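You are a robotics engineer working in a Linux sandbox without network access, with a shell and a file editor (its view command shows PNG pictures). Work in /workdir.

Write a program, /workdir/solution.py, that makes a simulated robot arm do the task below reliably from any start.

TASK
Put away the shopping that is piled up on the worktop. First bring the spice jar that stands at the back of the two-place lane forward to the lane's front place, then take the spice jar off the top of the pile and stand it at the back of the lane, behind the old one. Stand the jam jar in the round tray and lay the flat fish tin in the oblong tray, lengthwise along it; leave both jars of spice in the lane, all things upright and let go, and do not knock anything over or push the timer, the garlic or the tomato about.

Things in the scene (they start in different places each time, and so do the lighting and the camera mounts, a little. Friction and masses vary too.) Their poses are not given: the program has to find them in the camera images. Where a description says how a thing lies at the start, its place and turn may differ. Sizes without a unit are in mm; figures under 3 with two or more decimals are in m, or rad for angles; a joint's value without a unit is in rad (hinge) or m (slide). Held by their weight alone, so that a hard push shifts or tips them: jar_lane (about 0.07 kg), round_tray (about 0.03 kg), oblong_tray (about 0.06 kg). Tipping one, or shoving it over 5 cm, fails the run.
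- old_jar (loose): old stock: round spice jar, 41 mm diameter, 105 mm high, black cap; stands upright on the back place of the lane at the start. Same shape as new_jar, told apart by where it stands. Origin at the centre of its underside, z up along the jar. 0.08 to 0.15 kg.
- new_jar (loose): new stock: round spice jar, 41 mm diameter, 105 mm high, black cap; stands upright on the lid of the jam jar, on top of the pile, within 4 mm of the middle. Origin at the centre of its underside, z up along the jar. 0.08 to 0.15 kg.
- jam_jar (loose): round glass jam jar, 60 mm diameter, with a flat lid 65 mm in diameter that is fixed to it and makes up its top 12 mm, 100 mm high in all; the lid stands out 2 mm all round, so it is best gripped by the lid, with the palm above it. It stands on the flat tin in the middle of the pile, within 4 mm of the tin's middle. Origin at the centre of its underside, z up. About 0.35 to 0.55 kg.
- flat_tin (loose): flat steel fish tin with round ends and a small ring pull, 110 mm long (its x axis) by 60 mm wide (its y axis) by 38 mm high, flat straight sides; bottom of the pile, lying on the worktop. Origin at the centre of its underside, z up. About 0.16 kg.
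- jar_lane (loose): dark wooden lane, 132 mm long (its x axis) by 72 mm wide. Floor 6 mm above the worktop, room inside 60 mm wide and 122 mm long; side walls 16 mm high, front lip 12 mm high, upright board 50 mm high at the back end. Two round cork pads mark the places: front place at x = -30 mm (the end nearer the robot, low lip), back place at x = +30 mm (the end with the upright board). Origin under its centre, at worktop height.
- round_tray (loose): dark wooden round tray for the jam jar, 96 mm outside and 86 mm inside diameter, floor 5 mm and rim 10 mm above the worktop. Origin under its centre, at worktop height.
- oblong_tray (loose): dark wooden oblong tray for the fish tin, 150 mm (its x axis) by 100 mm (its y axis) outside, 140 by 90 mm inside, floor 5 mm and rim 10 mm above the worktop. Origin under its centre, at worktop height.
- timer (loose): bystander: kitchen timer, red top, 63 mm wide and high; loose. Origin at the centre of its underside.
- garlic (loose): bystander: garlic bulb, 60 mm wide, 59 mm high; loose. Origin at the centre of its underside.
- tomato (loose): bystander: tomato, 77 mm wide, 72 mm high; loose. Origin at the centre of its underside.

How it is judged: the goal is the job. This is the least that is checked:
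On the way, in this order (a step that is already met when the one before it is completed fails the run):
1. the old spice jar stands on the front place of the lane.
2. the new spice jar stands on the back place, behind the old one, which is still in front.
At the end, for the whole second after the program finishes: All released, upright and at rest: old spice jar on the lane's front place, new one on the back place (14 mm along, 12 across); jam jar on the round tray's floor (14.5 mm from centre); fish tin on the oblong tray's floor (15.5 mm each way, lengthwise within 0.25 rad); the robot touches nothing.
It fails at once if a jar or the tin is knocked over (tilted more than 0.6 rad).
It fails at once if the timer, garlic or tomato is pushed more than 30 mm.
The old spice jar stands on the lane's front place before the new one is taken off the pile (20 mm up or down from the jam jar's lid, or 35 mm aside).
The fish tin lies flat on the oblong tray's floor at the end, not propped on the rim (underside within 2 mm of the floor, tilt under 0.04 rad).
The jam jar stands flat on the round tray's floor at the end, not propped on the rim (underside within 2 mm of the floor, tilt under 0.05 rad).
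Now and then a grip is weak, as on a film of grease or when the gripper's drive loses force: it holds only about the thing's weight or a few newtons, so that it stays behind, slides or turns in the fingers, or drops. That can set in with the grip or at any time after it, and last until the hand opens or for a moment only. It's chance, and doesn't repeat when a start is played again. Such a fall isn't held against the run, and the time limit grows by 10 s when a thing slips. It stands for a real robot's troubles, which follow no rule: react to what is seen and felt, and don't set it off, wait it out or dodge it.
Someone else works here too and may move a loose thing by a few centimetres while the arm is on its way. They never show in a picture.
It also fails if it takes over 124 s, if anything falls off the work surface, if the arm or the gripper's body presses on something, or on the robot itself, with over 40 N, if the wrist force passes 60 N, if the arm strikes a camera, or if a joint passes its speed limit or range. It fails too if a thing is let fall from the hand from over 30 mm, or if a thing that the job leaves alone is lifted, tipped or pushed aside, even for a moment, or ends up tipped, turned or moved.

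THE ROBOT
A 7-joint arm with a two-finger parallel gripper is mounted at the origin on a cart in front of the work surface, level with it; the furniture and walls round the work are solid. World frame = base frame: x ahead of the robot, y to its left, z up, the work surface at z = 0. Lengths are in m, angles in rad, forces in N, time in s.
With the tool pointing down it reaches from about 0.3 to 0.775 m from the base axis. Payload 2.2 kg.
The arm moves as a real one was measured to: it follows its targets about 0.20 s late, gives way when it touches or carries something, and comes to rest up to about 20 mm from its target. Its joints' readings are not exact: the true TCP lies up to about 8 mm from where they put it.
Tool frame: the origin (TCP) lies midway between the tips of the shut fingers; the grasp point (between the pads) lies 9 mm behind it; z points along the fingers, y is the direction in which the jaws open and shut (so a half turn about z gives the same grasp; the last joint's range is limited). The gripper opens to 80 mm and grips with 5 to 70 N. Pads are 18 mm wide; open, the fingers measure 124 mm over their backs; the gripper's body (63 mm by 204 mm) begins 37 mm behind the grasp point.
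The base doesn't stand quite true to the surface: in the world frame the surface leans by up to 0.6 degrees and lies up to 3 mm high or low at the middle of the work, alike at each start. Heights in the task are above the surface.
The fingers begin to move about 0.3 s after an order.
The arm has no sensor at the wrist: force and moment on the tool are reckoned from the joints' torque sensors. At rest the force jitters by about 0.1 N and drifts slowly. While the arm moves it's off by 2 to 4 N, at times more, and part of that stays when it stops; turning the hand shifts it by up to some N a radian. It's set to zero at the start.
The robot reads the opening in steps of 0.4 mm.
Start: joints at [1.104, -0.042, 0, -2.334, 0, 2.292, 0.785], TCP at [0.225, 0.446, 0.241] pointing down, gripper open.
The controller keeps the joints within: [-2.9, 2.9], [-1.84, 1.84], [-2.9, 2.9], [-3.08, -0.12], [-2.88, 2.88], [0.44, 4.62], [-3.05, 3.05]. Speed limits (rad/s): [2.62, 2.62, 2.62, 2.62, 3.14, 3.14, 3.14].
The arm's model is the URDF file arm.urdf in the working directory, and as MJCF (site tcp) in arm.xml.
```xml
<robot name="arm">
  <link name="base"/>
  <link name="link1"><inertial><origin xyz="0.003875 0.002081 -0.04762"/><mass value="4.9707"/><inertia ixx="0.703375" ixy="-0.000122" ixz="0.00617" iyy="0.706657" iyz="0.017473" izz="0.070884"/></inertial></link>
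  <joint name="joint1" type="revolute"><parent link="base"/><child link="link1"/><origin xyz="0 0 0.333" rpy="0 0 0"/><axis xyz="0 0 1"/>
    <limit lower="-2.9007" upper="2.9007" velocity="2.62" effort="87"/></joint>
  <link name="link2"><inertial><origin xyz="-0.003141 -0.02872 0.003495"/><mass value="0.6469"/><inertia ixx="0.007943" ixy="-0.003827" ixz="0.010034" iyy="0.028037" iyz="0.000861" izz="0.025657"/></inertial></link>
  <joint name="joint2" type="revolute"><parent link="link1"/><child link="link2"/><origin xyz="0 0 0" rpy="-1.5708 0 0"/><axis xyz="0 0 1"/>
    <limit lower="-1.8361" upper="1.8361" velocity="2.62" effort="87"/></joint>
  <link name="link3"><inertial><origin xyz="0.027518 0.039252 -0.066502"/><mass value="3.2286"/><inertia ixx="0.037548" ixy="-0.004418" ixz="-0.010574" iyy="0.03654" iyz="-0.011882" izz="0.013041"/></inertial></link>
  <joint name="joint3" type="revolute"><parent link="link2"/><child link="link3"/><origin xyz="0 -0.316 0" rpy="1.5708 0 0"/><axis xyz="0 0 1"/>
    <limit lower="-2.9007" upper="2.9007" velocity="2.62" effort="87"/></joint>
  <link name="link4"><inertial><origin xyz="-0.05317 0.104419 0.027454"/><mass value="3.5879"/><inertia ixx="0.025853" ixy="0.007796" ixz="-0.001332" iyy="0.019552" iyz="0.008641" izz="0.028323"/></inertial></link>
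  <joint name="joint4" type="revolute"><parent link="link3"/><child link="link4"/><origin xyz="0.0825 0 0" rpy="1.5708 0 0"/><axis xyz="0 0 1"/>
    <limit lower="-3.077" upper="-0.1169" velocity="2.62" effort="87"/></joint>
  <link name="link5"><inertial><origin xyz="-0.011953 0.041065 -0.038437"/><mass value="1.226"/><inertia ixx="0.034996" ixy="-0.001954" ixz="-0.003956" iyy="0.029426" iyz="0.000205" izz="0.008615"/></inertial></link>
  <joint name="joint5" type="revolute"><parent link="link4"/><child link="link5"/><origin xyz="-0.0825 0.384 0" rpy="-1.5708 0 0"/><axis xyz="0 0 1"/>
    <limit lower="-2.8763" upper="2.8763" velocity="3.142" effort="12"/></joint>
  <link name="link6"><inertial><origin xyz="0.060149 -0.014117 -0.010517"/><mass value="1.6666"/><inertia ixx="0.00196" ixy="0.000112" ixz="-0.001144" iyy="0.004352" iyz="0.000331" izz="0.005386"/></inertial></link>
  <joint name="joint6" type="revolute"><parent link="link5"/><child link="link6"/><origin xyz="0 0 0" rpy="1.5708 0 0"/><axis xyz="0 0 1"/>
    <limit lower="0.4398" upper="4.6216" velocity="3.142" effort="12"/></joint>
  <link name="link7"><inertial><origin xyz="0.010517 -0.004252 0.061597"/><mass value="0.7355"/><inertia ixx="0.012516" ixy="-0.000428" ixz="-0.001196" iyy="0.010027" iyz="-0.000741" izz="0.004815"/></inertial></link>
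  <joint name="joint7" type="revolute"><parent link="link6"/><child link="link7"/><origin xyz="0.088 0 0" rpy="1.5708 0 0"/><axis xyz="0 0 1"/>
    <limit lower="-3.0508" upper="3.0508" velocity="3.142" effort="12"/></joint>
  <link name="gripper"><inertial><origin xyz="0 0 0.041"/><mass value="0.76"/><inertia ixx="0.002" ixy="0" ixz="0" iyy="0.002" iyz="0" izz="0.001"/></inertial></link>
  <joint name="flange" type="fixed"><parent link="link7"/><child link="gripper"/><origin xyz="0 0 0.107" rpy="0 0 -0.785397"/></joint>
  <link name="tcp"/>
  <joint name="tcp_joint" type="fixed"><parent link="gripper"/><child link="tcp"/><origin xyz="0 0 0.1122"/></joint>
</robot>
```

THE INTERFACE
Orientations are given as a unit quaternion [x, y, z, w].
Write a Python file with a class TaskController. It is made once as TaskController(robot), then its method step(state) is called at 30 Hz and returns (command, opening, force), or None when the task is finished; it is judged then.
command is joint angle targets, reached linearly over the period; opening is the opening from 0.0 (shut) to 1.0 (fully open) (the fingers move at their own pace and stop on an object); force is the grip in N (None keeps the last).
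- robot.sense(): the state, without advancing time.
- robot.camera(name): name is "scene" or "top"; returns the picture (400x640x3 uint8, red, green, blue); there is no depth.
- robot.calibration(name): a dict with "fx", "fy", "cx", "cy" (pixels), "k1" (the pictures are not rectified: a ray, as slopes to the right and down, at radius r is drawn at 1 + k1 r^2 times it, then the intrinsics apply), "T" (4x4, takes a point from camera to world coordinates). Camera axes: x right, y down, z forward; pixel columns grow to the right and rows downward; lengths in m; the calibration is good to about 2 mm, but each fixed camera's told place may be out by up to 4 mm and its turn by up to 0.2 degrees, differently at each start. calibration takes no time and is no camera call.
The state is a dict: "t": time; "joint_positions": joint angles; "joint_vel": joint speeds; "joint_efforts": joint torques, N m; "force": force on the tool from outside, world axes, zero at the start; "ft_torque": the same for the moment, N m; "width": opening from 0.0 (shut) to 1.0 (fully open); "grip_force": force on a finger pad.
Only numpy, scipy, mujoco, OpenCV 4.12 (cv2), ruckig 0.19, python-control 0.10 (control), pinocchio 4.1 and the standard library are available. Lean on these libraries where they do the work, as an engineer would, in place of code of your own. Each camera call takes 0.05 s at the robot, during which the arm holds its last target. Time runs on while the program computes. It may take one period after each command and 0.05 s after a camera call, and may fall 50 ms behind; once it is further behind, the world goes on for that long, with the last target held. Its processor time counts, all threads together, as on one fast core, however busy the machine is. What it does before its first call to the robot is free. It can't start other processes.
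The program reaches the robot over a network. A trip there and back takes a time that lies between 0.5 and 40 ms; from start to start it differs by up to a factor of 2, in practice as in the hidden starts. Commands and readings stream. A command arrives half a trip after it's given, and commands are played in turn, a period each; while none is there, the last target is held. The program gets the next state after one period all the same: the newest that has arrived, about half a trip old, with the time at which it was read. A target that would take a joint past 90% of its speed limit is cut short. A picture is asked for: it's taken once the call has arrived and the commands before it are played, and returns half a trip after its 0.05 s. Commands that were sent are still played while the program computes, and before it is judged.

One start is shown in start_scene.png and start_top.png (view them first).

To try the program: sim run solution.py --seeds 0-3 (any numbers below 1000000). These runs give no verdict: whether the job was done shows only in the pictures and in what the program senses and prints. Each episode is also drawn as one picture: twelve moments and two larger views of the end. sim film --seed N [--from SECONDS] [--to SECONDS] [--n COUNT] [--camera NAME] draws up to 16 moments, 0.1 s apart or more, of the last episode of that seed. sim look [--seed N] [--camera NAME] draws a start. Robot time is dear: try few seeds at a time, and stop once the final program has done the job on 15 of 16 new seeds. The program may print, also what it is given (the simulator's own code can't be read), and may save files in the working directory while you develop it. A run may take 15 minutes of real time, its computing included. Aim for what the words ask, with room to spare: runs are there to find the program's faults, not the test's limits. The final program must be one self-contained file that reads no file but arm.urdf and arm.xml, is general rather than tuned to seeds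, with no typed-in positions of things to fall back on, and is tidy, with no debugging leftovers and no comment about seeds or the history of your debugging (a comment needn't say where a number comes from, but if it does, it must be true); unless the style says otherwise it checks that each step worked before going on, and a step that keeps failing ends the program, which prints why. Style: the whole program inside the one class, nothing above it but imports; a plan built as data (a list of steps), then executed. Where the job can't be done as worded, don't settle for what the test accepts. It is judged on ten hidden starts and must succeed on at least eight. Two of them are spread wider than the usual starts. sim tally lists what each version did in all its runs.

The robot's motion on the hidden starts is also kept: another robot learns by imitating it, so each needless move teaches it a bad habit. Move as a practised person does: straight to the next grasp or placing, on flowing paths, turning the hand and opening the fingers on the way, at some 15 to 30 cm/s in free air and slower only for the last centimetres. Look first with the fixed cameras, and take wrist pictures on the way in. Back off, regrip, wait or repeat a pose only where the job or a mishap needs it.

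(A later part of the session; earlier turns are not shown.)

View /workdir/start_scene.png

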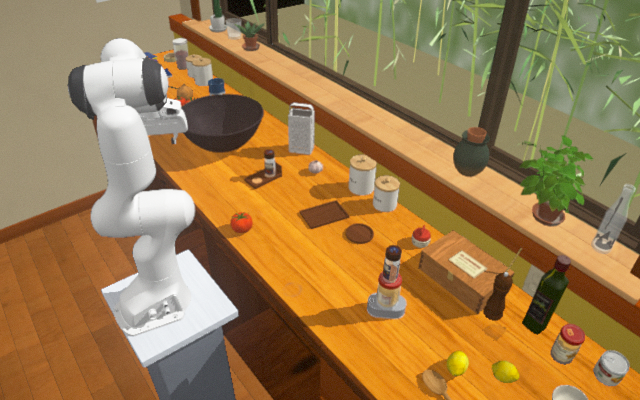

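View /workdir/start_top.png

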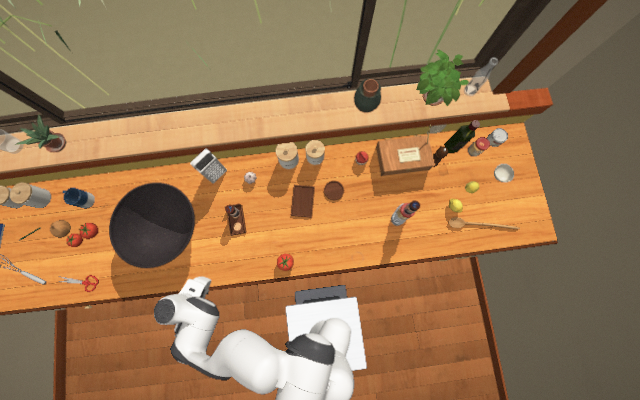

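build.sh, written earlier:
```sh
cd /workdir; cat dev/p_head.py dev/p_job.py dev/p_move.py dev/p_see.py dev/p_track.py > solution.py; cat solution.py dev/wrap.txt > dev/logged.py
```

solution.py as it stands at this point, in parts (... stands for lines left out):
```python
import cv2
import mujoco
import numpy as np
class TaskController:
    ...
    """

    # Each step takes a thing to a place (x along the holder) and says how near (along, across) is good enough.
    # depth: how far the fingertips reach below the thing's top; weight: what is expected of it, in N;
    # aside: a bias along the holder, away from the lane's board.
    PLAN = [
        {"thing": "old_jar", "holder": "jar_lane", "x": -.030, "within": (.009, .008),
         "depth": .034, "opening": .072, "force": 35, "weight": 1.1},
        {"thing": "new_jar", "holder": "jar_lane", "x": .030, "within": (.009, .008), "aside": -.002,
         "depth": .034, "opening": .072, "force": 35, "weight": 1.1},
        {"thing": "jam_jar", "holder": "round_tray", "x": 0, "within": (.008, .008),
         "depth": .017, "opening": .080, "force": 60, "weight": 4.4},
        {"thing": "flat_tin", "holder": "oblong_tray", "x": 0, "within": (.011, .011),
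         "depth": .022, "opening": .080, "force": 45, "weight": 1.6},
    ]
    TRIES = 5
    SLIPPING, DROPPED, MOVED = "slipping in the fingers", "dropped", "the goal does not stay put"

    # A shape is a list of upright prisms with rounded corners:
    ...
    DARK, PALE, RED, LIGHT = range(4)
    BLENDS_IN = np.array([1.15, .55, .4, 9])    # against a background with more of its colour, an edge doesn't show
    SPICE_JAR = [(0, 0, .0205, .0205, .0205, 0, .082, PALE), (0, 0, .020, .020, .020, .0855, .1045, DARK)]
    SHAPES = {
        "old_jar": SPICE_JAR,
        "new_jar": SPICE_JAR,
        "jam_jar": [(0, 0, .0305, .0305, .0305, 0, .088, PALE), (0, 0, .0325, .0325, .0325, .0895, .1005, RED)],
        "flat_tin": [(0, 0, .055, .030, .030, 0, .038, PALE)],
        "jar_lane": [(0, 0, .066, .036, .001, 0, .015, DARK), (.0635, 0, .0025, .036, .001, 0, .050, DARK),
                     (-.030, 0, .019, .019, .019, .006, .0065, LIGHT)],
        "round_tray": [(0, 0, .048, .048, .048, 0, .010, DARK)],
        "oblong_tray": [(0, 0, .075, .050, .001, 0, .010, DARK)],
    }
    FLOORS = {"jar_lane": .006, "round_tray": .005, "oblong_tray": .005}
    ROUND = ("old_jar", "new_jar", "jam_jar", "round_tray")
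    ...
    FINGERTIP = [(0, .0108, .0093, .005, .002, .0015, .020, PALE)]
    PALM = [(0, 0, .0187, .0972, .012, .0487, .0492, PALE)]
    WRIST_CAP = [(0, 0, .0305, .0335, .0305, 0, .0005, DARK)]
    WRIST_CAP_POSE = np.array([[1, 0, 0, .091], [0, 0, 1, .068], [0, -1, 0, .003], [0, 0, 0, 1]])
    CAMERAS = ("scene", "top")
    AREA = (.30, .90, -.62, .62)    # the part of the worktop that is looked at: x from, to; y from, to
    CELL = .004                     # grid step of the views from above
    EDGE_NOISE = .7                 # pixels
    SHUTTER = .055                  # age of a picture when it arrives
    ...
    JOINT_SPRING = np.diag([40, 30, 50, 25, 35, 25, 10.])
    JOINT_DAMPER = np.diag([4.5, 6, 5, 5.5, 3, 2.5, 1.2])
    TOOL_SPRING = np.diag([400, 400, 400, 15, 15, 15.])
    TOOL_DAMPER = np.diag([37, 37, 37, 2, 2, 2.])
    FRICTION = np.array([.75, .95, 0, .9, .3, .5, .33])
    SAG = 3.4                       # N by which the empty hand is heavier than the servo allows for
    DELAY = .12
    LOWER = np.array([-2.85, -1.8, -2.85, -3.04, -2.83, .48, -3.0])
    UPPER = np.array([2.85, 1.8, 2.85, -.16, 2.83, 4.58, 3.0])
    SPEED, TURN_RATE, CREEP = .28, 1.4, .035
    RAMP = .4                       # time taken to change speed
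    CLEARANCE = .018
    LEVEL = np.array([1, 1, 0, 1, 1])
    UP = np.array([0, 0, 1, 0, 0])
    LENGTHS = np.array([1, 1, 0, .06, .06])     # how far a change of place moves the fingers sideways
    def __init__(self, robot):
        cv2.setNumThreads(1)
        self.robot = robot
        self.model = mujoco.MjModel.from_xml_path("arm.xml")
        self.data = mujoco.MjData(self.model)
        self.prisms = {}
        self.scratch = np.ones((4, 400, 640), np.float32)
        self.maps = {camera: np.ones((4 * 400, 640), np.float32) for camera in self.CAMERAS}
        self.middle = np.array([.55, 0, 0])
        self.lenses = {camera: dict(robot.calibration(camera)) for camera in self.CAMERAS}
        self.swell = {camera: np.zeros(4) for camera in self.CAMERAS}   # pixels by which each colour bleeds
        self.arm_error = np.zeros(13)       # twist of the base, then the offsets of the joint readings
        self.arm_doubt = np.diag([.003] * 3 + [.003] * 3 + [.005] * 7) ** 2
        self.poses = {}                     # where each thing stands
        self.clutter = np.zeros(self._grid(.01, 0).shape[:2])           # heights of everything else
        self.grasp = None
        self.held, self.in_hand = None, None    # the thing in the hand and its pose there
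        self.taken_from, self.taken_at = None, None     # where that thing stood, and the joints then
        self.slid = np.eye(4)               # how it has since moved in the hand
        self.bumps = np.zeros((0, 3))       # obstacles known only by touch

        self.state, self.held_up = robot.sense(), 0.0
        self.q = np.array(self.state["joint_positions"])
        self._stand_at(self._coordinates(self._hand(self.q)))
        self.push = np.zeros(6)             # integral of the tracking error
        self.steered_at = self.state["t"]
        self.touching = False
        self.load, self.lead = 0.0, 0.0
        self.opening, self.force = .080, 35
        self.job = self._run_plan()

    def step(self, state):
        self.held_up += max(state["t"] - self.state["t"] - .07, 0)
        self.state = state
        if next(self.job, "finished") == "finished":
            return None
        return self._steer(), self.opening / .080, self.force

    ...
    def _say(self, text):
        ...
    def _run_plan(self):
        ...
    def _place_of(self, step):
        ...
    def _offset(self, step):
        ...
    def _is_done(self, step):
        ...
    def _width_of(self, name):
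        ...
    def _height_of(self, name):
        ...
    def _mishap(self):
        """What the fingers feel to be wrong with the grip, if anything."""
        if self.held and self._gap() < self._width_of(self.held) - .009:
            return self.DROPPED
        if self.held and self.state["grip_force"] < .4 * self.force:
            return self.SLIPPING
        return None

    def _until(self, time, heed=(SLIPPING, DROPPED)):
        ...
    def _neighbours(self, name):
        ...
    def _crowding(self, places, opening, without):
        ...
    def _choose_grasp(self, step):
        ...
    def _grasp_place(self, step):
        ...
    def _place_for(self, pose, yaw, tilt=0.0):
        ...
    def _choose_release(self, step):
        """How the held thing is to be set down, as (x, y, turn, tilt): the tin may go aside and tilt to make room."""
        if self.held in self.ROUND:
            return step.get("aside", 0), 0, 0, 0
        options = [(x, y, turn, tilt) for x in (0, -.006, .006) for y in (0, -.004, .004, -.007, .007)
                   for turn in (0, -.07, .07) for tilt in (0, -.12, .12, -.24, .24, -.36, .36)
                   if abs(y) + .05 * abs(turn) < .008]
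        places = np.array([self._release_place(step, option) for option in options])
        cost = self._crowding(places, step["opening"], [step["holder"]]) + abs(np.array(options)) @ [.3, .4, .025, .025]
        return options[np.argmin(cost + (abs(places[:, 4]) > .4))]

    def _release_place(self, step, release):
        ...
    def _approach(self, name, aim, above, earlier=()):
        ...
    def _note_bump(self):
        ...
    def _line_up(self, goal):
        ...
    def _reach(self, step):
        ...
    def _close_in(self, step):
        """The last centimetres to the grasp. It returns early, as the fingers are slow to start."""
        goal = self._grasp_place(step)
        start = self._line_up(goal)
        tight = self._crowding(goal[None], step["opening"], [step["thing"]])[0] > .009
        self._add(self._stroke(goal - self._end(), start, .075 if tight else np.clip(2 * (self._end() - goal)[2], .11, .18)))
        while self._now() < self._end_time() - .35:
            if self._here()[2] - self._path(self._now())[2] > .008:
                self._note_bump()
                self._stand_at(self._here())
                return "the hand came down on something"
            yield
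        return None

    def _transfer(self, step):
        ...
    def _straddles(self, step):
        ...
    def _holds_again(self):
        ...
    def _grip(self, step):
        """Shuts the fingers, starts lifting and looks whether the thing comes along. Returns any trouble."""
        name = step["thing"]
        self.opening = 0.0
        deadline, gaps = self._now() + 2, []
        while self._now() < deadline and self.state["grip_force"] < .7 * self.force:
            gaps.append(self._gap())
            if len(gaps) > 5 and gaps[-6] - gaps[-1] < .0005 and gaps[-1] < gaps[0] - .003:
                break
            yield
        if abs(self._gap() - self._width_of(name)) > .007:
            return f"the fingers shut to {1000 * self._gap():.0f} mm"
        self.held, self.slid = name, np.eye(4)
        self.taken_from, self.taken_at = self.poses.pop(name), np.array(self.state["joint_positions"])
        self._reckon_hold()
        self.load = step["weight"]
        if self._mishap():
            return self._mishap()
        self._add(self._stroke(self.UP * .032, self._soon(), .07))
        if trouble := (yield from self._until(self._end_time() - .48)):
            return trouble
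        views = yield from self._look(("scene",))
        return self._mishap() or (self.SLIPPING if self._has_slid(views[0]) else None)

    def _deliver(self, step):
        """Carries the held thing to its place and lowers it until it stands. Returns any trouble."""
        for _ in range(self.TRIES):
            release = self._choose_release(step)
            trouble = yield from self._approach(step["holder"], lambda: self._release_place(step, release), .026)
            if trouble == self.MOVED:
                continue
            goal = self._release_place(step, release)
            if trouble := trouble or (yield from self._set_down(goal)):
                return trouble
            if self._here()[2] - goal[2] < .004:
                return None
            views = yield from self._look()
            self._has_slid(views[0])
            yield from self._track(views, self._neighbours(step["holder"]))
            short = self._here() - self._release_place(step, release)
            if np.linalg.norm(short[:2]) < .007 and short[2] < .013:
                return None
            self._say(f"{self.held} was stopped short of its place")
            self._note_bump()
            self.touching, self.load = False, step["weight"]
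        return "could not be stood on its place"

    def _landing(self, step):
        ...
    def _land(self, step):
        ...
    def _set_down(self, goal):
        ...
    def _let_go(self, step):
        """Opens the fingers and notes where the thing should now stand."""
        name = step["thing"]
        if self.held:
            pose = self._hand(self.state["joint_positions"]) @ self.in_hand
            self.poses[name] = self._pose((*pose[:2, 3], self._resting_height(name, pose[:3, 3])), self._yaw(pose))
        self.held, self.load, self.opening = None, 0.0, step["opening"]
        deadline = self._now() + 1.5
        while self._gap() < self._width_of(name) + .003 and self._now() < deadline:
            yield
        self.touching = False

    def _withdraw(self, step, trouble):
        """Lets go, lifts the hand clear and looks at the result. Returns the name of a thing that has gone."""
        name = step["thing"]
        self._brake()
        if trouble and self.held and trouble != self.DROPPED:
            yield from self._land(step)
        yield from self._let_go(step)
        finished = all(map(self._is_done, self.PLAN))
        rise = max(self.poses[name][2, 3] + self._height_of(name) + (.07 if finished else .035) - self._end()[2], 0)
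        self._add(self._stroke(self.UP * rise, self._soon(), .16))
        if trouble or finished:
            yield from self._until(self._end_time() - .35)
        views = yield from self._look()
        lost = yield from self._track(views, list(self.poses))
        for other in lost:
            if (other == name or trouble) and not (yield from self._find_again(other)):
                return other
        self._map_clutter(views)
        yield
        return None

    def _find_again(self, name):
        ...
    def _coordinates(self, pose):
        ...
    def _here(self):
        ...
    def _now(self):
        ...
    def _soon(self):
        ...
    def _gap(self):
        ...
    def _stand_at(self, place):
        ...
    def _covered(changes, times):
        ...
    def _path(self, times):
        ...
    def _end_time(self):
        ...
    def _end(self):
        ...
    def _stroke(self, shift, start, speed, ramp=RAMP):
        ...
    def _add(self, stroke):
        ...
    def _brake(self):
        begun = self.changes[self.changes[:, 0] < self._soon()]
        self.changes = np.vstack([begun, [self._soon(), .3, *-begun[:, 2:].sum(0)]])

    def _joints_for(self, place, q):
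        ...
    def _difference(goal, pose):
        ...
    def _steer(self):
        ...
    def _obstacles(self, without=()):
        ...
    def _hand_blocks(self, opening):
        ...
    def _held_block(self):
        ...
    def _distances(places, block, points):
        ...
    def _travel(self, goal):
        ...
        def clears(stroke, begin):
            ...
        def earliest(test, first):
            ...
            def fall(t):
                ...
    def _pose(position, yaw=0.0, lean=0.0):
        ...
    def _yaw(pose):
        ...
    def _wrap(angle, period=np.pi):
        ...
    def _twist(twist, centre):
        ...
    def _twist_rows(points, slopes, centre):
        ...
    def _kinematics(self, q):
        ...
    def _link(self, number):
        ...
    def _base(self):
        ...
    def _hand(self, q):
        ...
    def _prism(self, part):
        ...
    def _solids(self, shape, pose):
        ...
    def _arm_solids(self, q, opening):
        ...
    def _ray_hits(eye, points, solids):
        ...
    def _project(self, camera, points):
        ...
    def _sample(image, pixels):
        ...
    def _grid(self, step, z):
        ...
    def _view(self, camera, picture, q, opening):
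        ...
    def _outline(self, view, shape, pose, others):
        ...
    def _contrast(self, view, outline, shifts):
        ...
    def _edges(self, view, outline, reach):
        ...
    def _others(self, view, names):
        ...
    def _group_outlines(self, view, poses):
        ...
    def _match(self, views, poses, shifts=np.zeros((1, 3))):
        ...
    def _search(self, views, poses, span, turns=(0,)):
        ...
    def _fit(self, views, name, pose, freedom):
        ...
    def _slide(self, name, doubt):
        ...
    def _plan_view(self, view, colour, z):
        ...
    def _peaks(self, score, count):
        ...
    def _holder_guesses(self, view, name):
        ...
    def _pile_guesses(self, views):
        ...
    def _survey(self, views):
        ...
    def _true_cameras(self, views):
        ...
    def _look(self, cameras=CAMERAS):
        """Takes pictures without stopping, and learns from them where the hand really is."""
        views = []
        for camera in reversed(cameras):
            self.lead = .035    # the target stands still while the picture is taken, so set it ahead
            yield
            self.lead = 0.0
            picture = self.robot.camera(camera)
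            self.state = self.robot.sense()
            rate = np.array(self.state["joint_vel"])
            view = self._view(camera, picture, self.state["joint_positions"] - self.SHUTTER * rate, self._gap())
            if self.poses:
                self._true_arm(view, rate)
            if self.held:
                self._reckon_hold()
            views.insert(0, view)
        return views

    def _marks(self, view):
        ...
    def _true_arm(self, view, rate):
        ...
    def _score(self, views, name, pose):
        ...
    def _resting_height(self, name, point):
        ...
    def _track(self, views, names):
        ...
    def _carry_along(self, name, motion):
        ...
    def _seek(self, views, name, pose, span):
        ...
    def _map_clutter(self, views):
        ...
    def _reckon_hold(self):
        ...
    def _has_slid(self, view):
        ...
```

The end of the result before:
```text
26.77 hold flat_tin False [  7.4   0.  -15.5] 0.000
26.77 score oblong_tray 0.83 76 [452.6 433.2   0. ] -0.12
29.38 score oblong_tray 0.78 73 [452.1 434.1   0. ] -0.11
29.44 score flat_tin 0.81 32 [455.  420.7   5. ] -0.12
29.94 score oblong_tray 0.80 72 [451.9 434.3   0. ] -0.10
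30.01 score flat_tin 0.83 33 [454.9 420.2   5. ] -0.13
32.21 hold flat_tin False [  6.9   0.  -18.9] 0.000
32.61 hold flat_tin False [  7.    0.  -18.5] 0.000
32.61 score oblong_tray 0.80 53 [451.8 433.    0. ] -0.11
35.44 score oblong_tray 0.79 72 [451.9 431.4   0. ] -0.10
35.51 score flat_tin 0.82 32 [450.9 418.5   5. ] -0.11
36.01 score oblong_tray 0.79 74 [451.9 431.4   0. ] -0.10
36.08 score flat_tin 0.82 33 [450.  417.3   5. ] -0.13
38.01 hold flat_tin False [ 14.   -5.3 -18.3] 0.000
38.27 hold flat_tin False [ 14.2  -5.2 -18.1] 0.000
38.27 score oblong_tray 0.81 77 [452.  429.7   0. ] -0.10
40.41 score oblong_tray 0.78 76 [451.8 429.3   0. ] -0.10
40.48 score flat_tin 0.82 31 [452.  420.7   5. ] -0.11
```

```bash
cd /workdir; python - <<'E'
exec(open('dev/ed.py').read())
cut(J,"        options = [(x, y, turn, tilt)","        places = np.array([self._release_place(step, option)",'''        # Tipping flat slides the tin towards its low side, which leaves less of the tray's room to go aside in.
        options = [(x, y, turn, tilt) for x in (0, -.006, .006) for y in (0, -.003, .003, -.007, .007)
                   for turn in (0, -.07, .07) for tilt in (0, -.12, .12, -.24, .24, -.36, .36)
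                   if abs(y) + .05 * abs(turn) + .017 * abs(tilt) < .0075]
''')
sub(H,'"within": (.011, .011)','"within": (.012, .012)')
open('dev/fault.txt','w').write('''

_Logged = TaskController
class TaskController(_Logged):
    """Injects faults: low force in mid-carry for the new jar and jam jar, a short opening for the tin."""
    fired = {}; since = None; weak = False; drop_until = 0
    def step(self, state):
        o = super().step(state)
        if o is None: return o
        t = state['t']
        if not self.held: self.weak = False
        elif self.held not in self.fired and self.held != 'old_jar':
            far = np.linalg.norm((self._here()[:2] - self.taken_from[:2, 3]))
            if far > {'new_jar': .08, 'jam_jar': .07, 'flat_tin': .03}[self.held]:
                self.fired[self.held] = t; print(f'{t:.1f} inject', self.held)
                if self.held == 'flat_tin': self.drop_until = t + .2
                else: self.weak = True
        return o[0], (1.0 if t < self.drop_until else o[1]), (5 if self.weak else o[2])
''')
E
sh dev/build.sh; cat dev/logged.py dev/fault.txt > dev/faulty.py; sim run dev/faulty.py --seeds 25-26; sim run dev/logged.py --seeds 23
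```

```text
seed 25: ran (54.66 s, 0.41 s of it while the program computed)
  peaks (forces smoothed over 0.04 s; joint_speed as a share of its limit): {'wrist_N': 8.11, 'joint_speed': 0.38}
  printed:
    log edc0
    10.8 inject new_jar
     11.2 s: new_jar: slipping in the fingers, putting it down
     16.4 s: jam_jar: slipping in the fingers, putting it down
     16.6 s: jam_jar: dropped
    21.8 inject jam_jar
     22.0 s: jam_jar: slipping in the fingers, putting it down
     26.4 s: jam_jar: dropped
    40.0 inject flat_tin
     40.6 s: flat_tin: slipping in the fingers, putting it down
     41.0 s: flat_tin: dropped
     53.3 s: all put away; off their places by (along, across, mm): old_jar [ 1.3 -0.5], new_jar [ 4.8 -1. ], jam_jar [0.2 1.1], flat_tin [2.7 1.9]
seed 26: ran (44.42 s, 0.38 s of it while the program computed)
  peaks (forces smoothed over 0.04 s; joint_speed as a share of its limit): {'wrist_N': 9.46, 'joint_speed': 0.3}
  printed:
    log da56
    11.8 inject new_jar
     12.1 s: new_jar: slipping in the fingers, putting it down
    19.0 inject jam_jar
     19.2 s: jam_jar: slipping in the fingers, putting it down
    33.1 inject flat_tin
     33.6 s: flat_tin: slipping in the fingers, putting it down
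     34.0 s: flat_tin: dropped
     43.1 s: all put away; off their places by (along, across, mm): old_jar [2.3 0.1], new_jar [-0.9 -1.4], jam_jar [ 0.1 -0.4], flat_tin [2.1 0.8]
seed 25 drawn, picture: /workdir/pics/film_40_25.png
seed 26 drawn, picture: /workdir/pics/film_40_26.png
2 run
seed 23: ran (31.07 s, 0.36 s of it while the program computed)
  peaks (forces smoothed over 0.04 s; joint_speed as a share of its limit): {'wrist_N': 7.56, 'joint_speed': 0.42}; upsets: ['round_tray was moved 27 mm at 3.0 s']
  printed:
    log 8abd
     29.8 s: all put away; off their places by (along, across, mm): old_jar [1.4 0.9], new_jar [0.3 1.6], jam_jar [2.4 2.1], flat_tin [ 3.7 -6. ]
seed 23 drawn, picture: /workdir/pics/film_41_23.png
1 run
```

```bash
cd /workdir; python dev/an.py edc0 npi 10 46 | grep -E "jam_jar|grasp|flat_tin|hangs"; sim tally | tail -3
```

View /workdir/data/z.png

View /workdir/data/y.png

```text
10.16 hangs [ 0.3 -0.  -1.6] -0.006
10.95 hangs [-0.5  0.7  0.5] -0.018
13.52 score flat_tin 0.91 86 [453.9 402.1   0. ] 2.62
13.72 score jam_jar 0.77 88 [452.  403.2  38. ] 0.00
13.78 grasp {'yaw': -0.086, 'release yaw': -0.086, 'shift': 0.0, 'depth': 0.017, 'lean': 0.0}
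14.60 score flat_tin 0.90 63 [453.8 402.2   0. ] 2.63
14.73 score jam_jar 0.84 75 [453.2 405.1  38. ] 0.00
18.43 score flat_tin 0.90 63 [454.  402.6   0. ] 2.62
18.62 score jam_jar 0.70 65 [455.6 392.5  38. ] -0.09
18.69 score jam_jar 0.82 64 [452.6 385.5  38. ] -0.09
18.73 grasp {'yaw': -0.087, 'release yaw': -0.087, 'shift': 0.0, 'depth': 0.017, 'lean': 0.0}
19.12 score flat_tin 0.90 63 [453.9 402.2   0. ] 2.63
19.26 score jam_jar 0.84 62 [452.6 385.8  38. ] -0.09
21.14 hangs [ 0.5  0.2 -0.1] -0.019
21.14 hold jam_jar False [  0.7   0.  -83. ] 0.000
24.63 score jam_jar 0.82 70 [438.  115.7   0. ] -0.08
28.27 score flat_tin 0.91 131 [453.5 402.1   0. ] 2.62
28.30 score jam_jar 0.81 100 [438.1 121.8   0. ] -0.08
28.53 grasp {'yaw': -0.083, 'release yaw': -0.083, 'shift': 0.0, 'depth': 0.017, 'lean': 0.0}
28.93 score jam_jar 0.82 101 [437.8 122.    0. ] -0.08
30.92 hangs [-1.   0.  -0.2] 0.010
30.92 hold jam_jar False [  0.8   0.  -82.6] 0.000
31.73 hangs [0.1 0.  0.4] -0.000
31.73 hold jam_jar False [  0.5   0.  -82.9] 0.000
32.55 hangs [-0.8  0.6  0.7] -0.003
32.55 hold jam_jar False [  0.6   0.  -83.2] 0.000
34.38 score flat_tin 0.87 68 [453.5 401.9   0. ] 2.63
34.52 score jam_jar 0.75 56 [ 546.2 -307.7    5. ] -0.08
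34.72 grasp {'yaw': -0.512, 'release yaw': 0.281, 'shift': 0.0, 'depth': 0.018, 'lean': 0.28}
35.75 score flat_tin 0.91 112 [453.5 402.    0. ] 2.63
35.82 score jam_jar 0.72 109 [ 545.6 -308.3    5. ] -0.08
36.53 score flat_tin 0.91 148 [453.8 402.2   0. ] 2.63
36.60 score jam_jar 0.71 169 [ 545.5 -308.7    5. ] -0.08
36.67 score jam_jar 0.71 169 [ 545.5 -308.7    5. ] -0.08
37.35 score flat_tin 0.91 87 [453.4 402.5   0. ] 2.62
37.42 score jam_jar 0.73 169 [ 545.4 -308.8    5. ] -0.08
39.43 hangs [ 0.7 -0.4 -3.6] -0.011
39.43 hold flat_tin False [ -0.3  -5.  -17.3] 0.000
40.40 hangs [-2.3 -0.  -3.2] 0.012
40.40 hold flat_tin False [ -0.1  -5.  -17.5] 0.000
42.69 score jam_jar 0.72 169 [ 545.5 -308.7    5. ] -0.08
42.76 score jam_jar 0.72 169 [ 545.5 -308.7    5. ] -0.08
42.76 score flat_tin 0.23 62 [566.5 184.4   6. ] -0.12
42.96 score flat_tin 0.49 5 [536.2 243.    0. ] -0.58
44.54 score flat_tin 0.20 13 [522.6 234.7   6. ] -0.33
44.71 score flat_tin 0.00 0 [545.4 234.3   0. ] 1.13
44.88 score flat_tin 0.25 42 [467.3 242.9   0. ] -1.28
45.04 score flat_tin 0.89 76 [571.8 341.4   0. ] -0.27
45.21 score flat_tin 0.90 76 [572.  341.6   0. ] 2.86
45.24 grasp {'yaw': -0.278, 'release yaw': 0.289, 'shift': 0.0, 'depth': 0.022, 'lean': 0.0}
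46.00 score flat_tin 0.89 52 [573.2 344.6   0. ] 2.85
version 9, dev/faulty.py: 2 runs, on seeds 25-26; peak wrist force 10 N, highest fall 58 mm, largest shift of a thing to be left alone 0 mm
version 10, dev/logged.py: 1 runs, on seeds 23; peak wrist force 8 N, highest fall 0 mm, largest shift of a thing to be left alone 0 mm
The program as it stands hasn't run.
```

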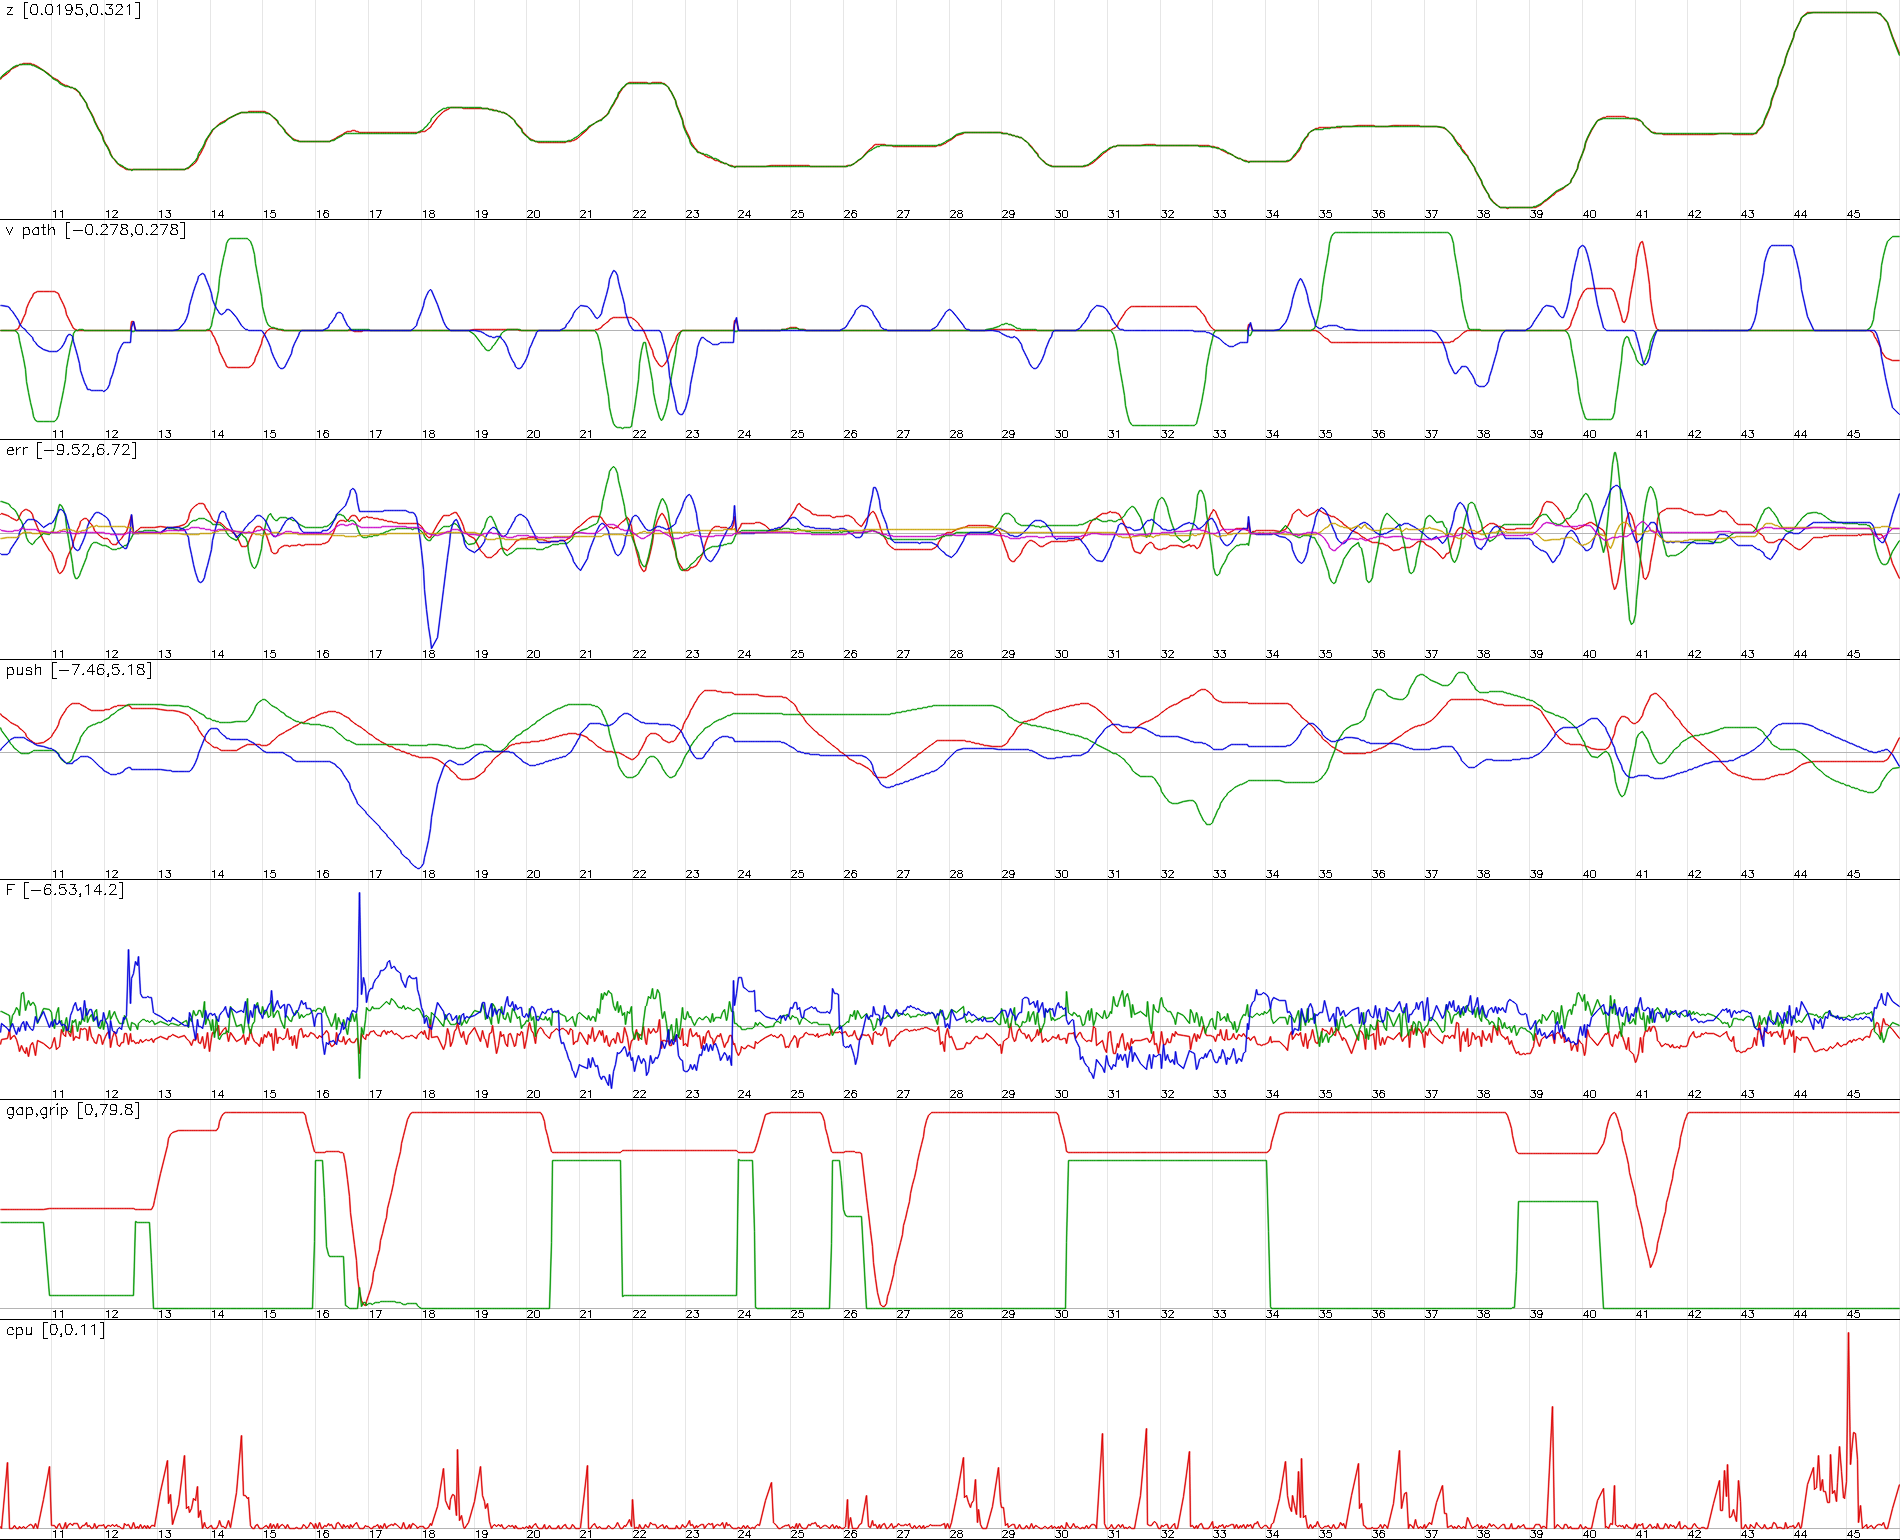

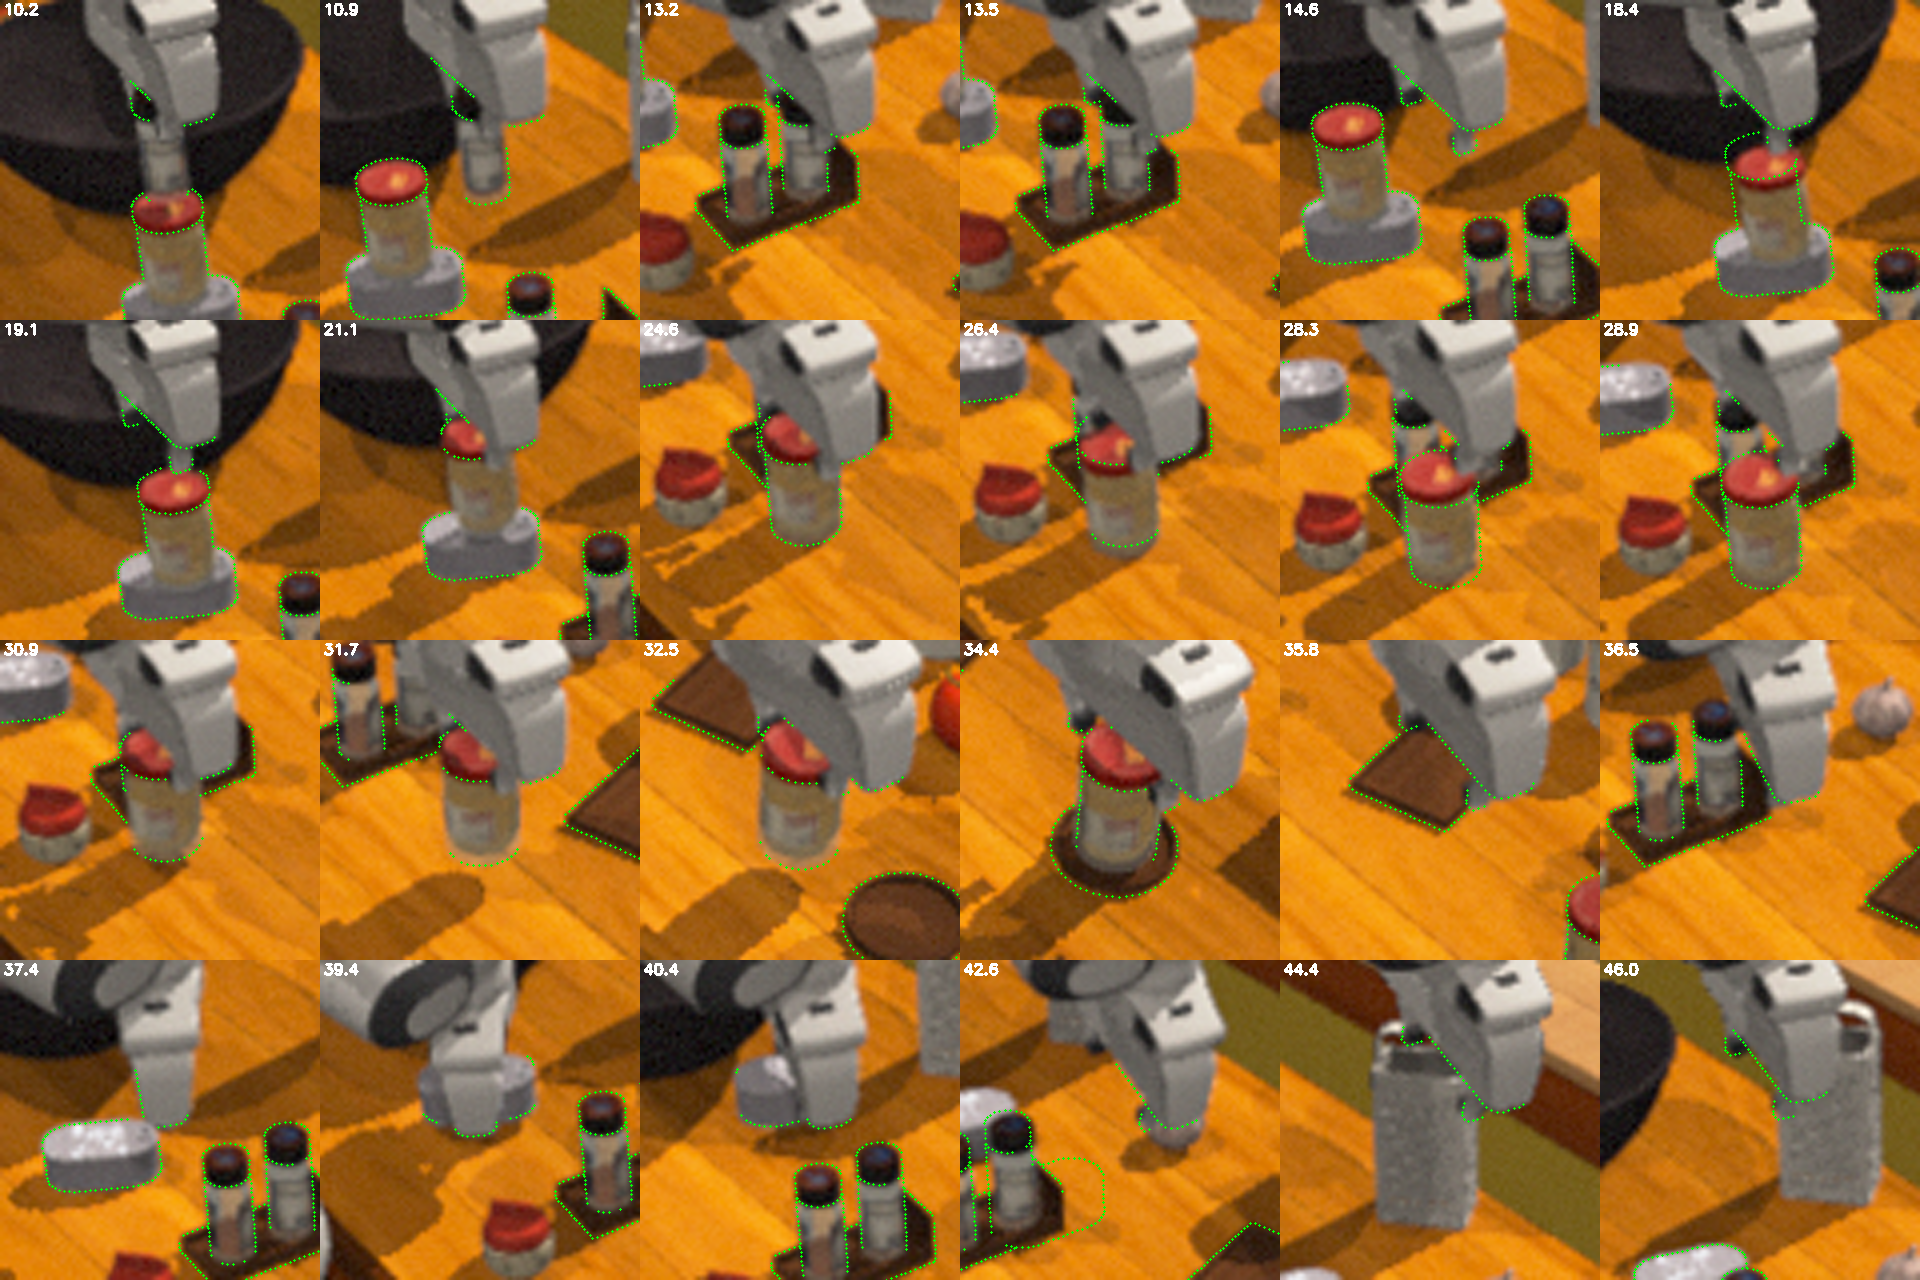

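```bash
cd /workdir; python - <<'E'
exec(open('dev/ed.py').read())
sub(J,"self._width_of(self.held) - .009:","self._width_of(self.held) - .007:")
sub(J,'< .4 * self.force:','< .8 * self.force:')
sub(J,'< .7 * self.force:','< .85 * self.force:')
sub(J,"        self.opening = 0.0\n","        self.opening = self._width_of(name) - .014\n")
sub(H,'"depth": .017, "opening": .080, "force": 60','"depth": .020, "opening": .080, "force": 68')
sub(H,'"force": 35, "weight": 1.1},\n        {"thing": "new','"force": 40, "weight": 1.1},\n        {"thing": "new')
sub(H,'"force": 35, "weight": 1.1},\n        {"thing": "jam','"force": 40, "weight": 1.1},\n        {"thing": "jam')
sub(H,".080, 35\n",".080, 40\n")
sub(M,'''        self.changes = np.vstack([begun, [self._soon(), .3, *-begun[:, 2:].sum(0)]])
''','''        velocity = begun[:, 2:].sum(0)
        ramp = np.clip(1.4 * np.linalg.norm(velocity * [1, 1, 1, .2, .2]), .1, .35)
        self.changes = np.vstack([begun, [self._soon(), ramp, *-velocity]])
''')
sub(J,'''        self._reckon_hold()
        self.load = step["weight"]
        if self._mishap():
            return self._mishap()
''','''        self.last_felt = self.taken_at
        self._reckon_hold()
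        if self._mishap():
            return self._mishap()
        self.load = step["weight"]
''')
sub(J,'''        if trouble := (yield from self._until(self._end_time() - .48)):
            return trouble
''','''        if trouble := (yield from self._until(self._end_time() - .48)):
            self.load = 0.0
            return trouble
''')
sub(J,'''            release = self._choose_release(step)
            trouble''','''            self.touching, self.load = False, step["weight"]
            release = self._choose_release(step)
            trouble''')
sub(J,'''            self._note_bump()
            self.touching, self.load = False, step["weight"]
''','''            self._note_bump()
''')
sub(J,'''        if trouble and self.held and trouble != self.DROPPED:
            yield from self._land(step)
''','''        if trouble and self.held and trouble != self.DROPPED:
            self.touching = False
            trouble = (yield from self._land(step)) or trouble
        if trouble == self.DROPPED:
            self._brake()
            self._add(self._stroke(self.UP * .015, self._soon(), .1, .2))
''')
sub(J,'''            pose = self._hand(self.state["joint_positions"]) @ self.in_hand
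            self.poses[name]''','''            pose = self._hand(self.last_felt) @ self.in_hand
            self.poses[name]''')
sub(H,'''        self.state = state
''','''        self.state = state
        if state["grip_force"] > 1 and self._mishap() != self.DROPPED:
            self.last_felt = state["joint_positions"]
''')
sub(H,"        self.slid = np.eye(4) ","        self.last_felt = None               # the joints when it was last felt between the fingers\n        self.slid = np.eye(4) ")
E
sh dev/build.sh; sim run dev/logged.py --seeds 30-35 | grep -v drawn
```

```text
seed 30: ran (32.45 s, 0.42 s of it while the program computed)
  peaks (forces smoothed over 0.04 s; joint_speed as a share of its limit): {'wrist_N': 8.4, 'joint_speed': 0.41}
  printed:
    log cace
     31.1 s: all put away; off their places by (along, across, mm): old_jar [1.4 1.1], new_jar [0.7 0.1], jam_jar [ 2.4 -3.6], flat_tin [-1.8 -1.1]
seed 31: ran (30.77 s, 0.46 s of it while the program computed)
  peaks (forces smoothed over 0.04 s; joint_speed as a share of its limit): {'wrist_N': 9.09, 'joint_speed': 0.29}; upsets: ['round_tray was moved 18 mm at 2.5 s']
  printed:
    log 1c33
     29.5 s: all put away; off their places by (along, across, mm): old_jar [1.6 0.9], new_jar [-0.9 -1.4], jam_jar [-0.2 -1.5], flat_tin [-3.3 -6.7]
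seed 32: ran (33.27 s, 0.67 s of it while the program computed)
  peaks (forces smoothed over 0.04 s; joint_speed as a share of its limit): {'wrist_N': 8.57, 'joint_speed': 0.33}
  printed:
    log 0654
      9.4 s: new_jar has moved by 17 mm
     32.0 s: all put away; off their places by (along, across, mm): old_jar [ 0.1 -2.6], new_jar [ 1.4 -1.5], jam_jar [-1.6 -0.6], flat_tin [ 4.1 -1.4]
seed 33: ran (35.18 s, 0.3 s of it while the program computed)
  peaks (forces smoothed over 0.04 s; joint_speed as a share of its limit): {'wrist_N': 10.13, 'joint_speed': 0.3}; upsets: ['round_tray was moved 18 mm at 2.3 s']
  printed:
    log 6dca
     33.9 s: all put away; off their places by (along, across, mm): old_jar [ 1.3 -1.2], new_jar [-0.5 -2.7], jam_jar [ 0.9 -3.2], flat_tin [ 1.7 -0.5]
seed 34: ran (37.75 s, 0.55 s of it while the program computed)
  peaks (forces smoothed over 0.04 s; joint_speed as a share of its limit): {'wrist_N': 9.54, 'joint_speed': 0.45}
  printed:
    log aff9
     10.4 s: new_jar: slipping in the fingers, putting it down
     20.9 s: jam_jar: slipping in the fingers, putting it down
     36.4 s: all put away; off their places by (along, across, mm): old_jar [ 0.6 -1.7], new_jar [ 2.3 -2. ], jam_jar [ 2.  -0.2], flat_tin [ 1.1 -2.7]
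seed 35: ran (32.77 s, 0.47 s of it while the program computed)
  peaks (forces smoothed over 0.04 s; joint_speed as a share of its limit): {'wrist_N': 9.92, 'joint_speed': 0.57}; upsets: ['round_tray was moved 22 mm at 2.3 s']
  printed:
    log 43e6
     17.9 s: jam_jar: slipping in the fingers, putting it down
     31.5 s: all put away; off their places by (along, across, mm): old_jar [2.1 1.7], new_jar [ 0.5 -0.1], jam_jar [ 1.7 -0.9], flat_tin [-1.4 -1.6]
6 run
```

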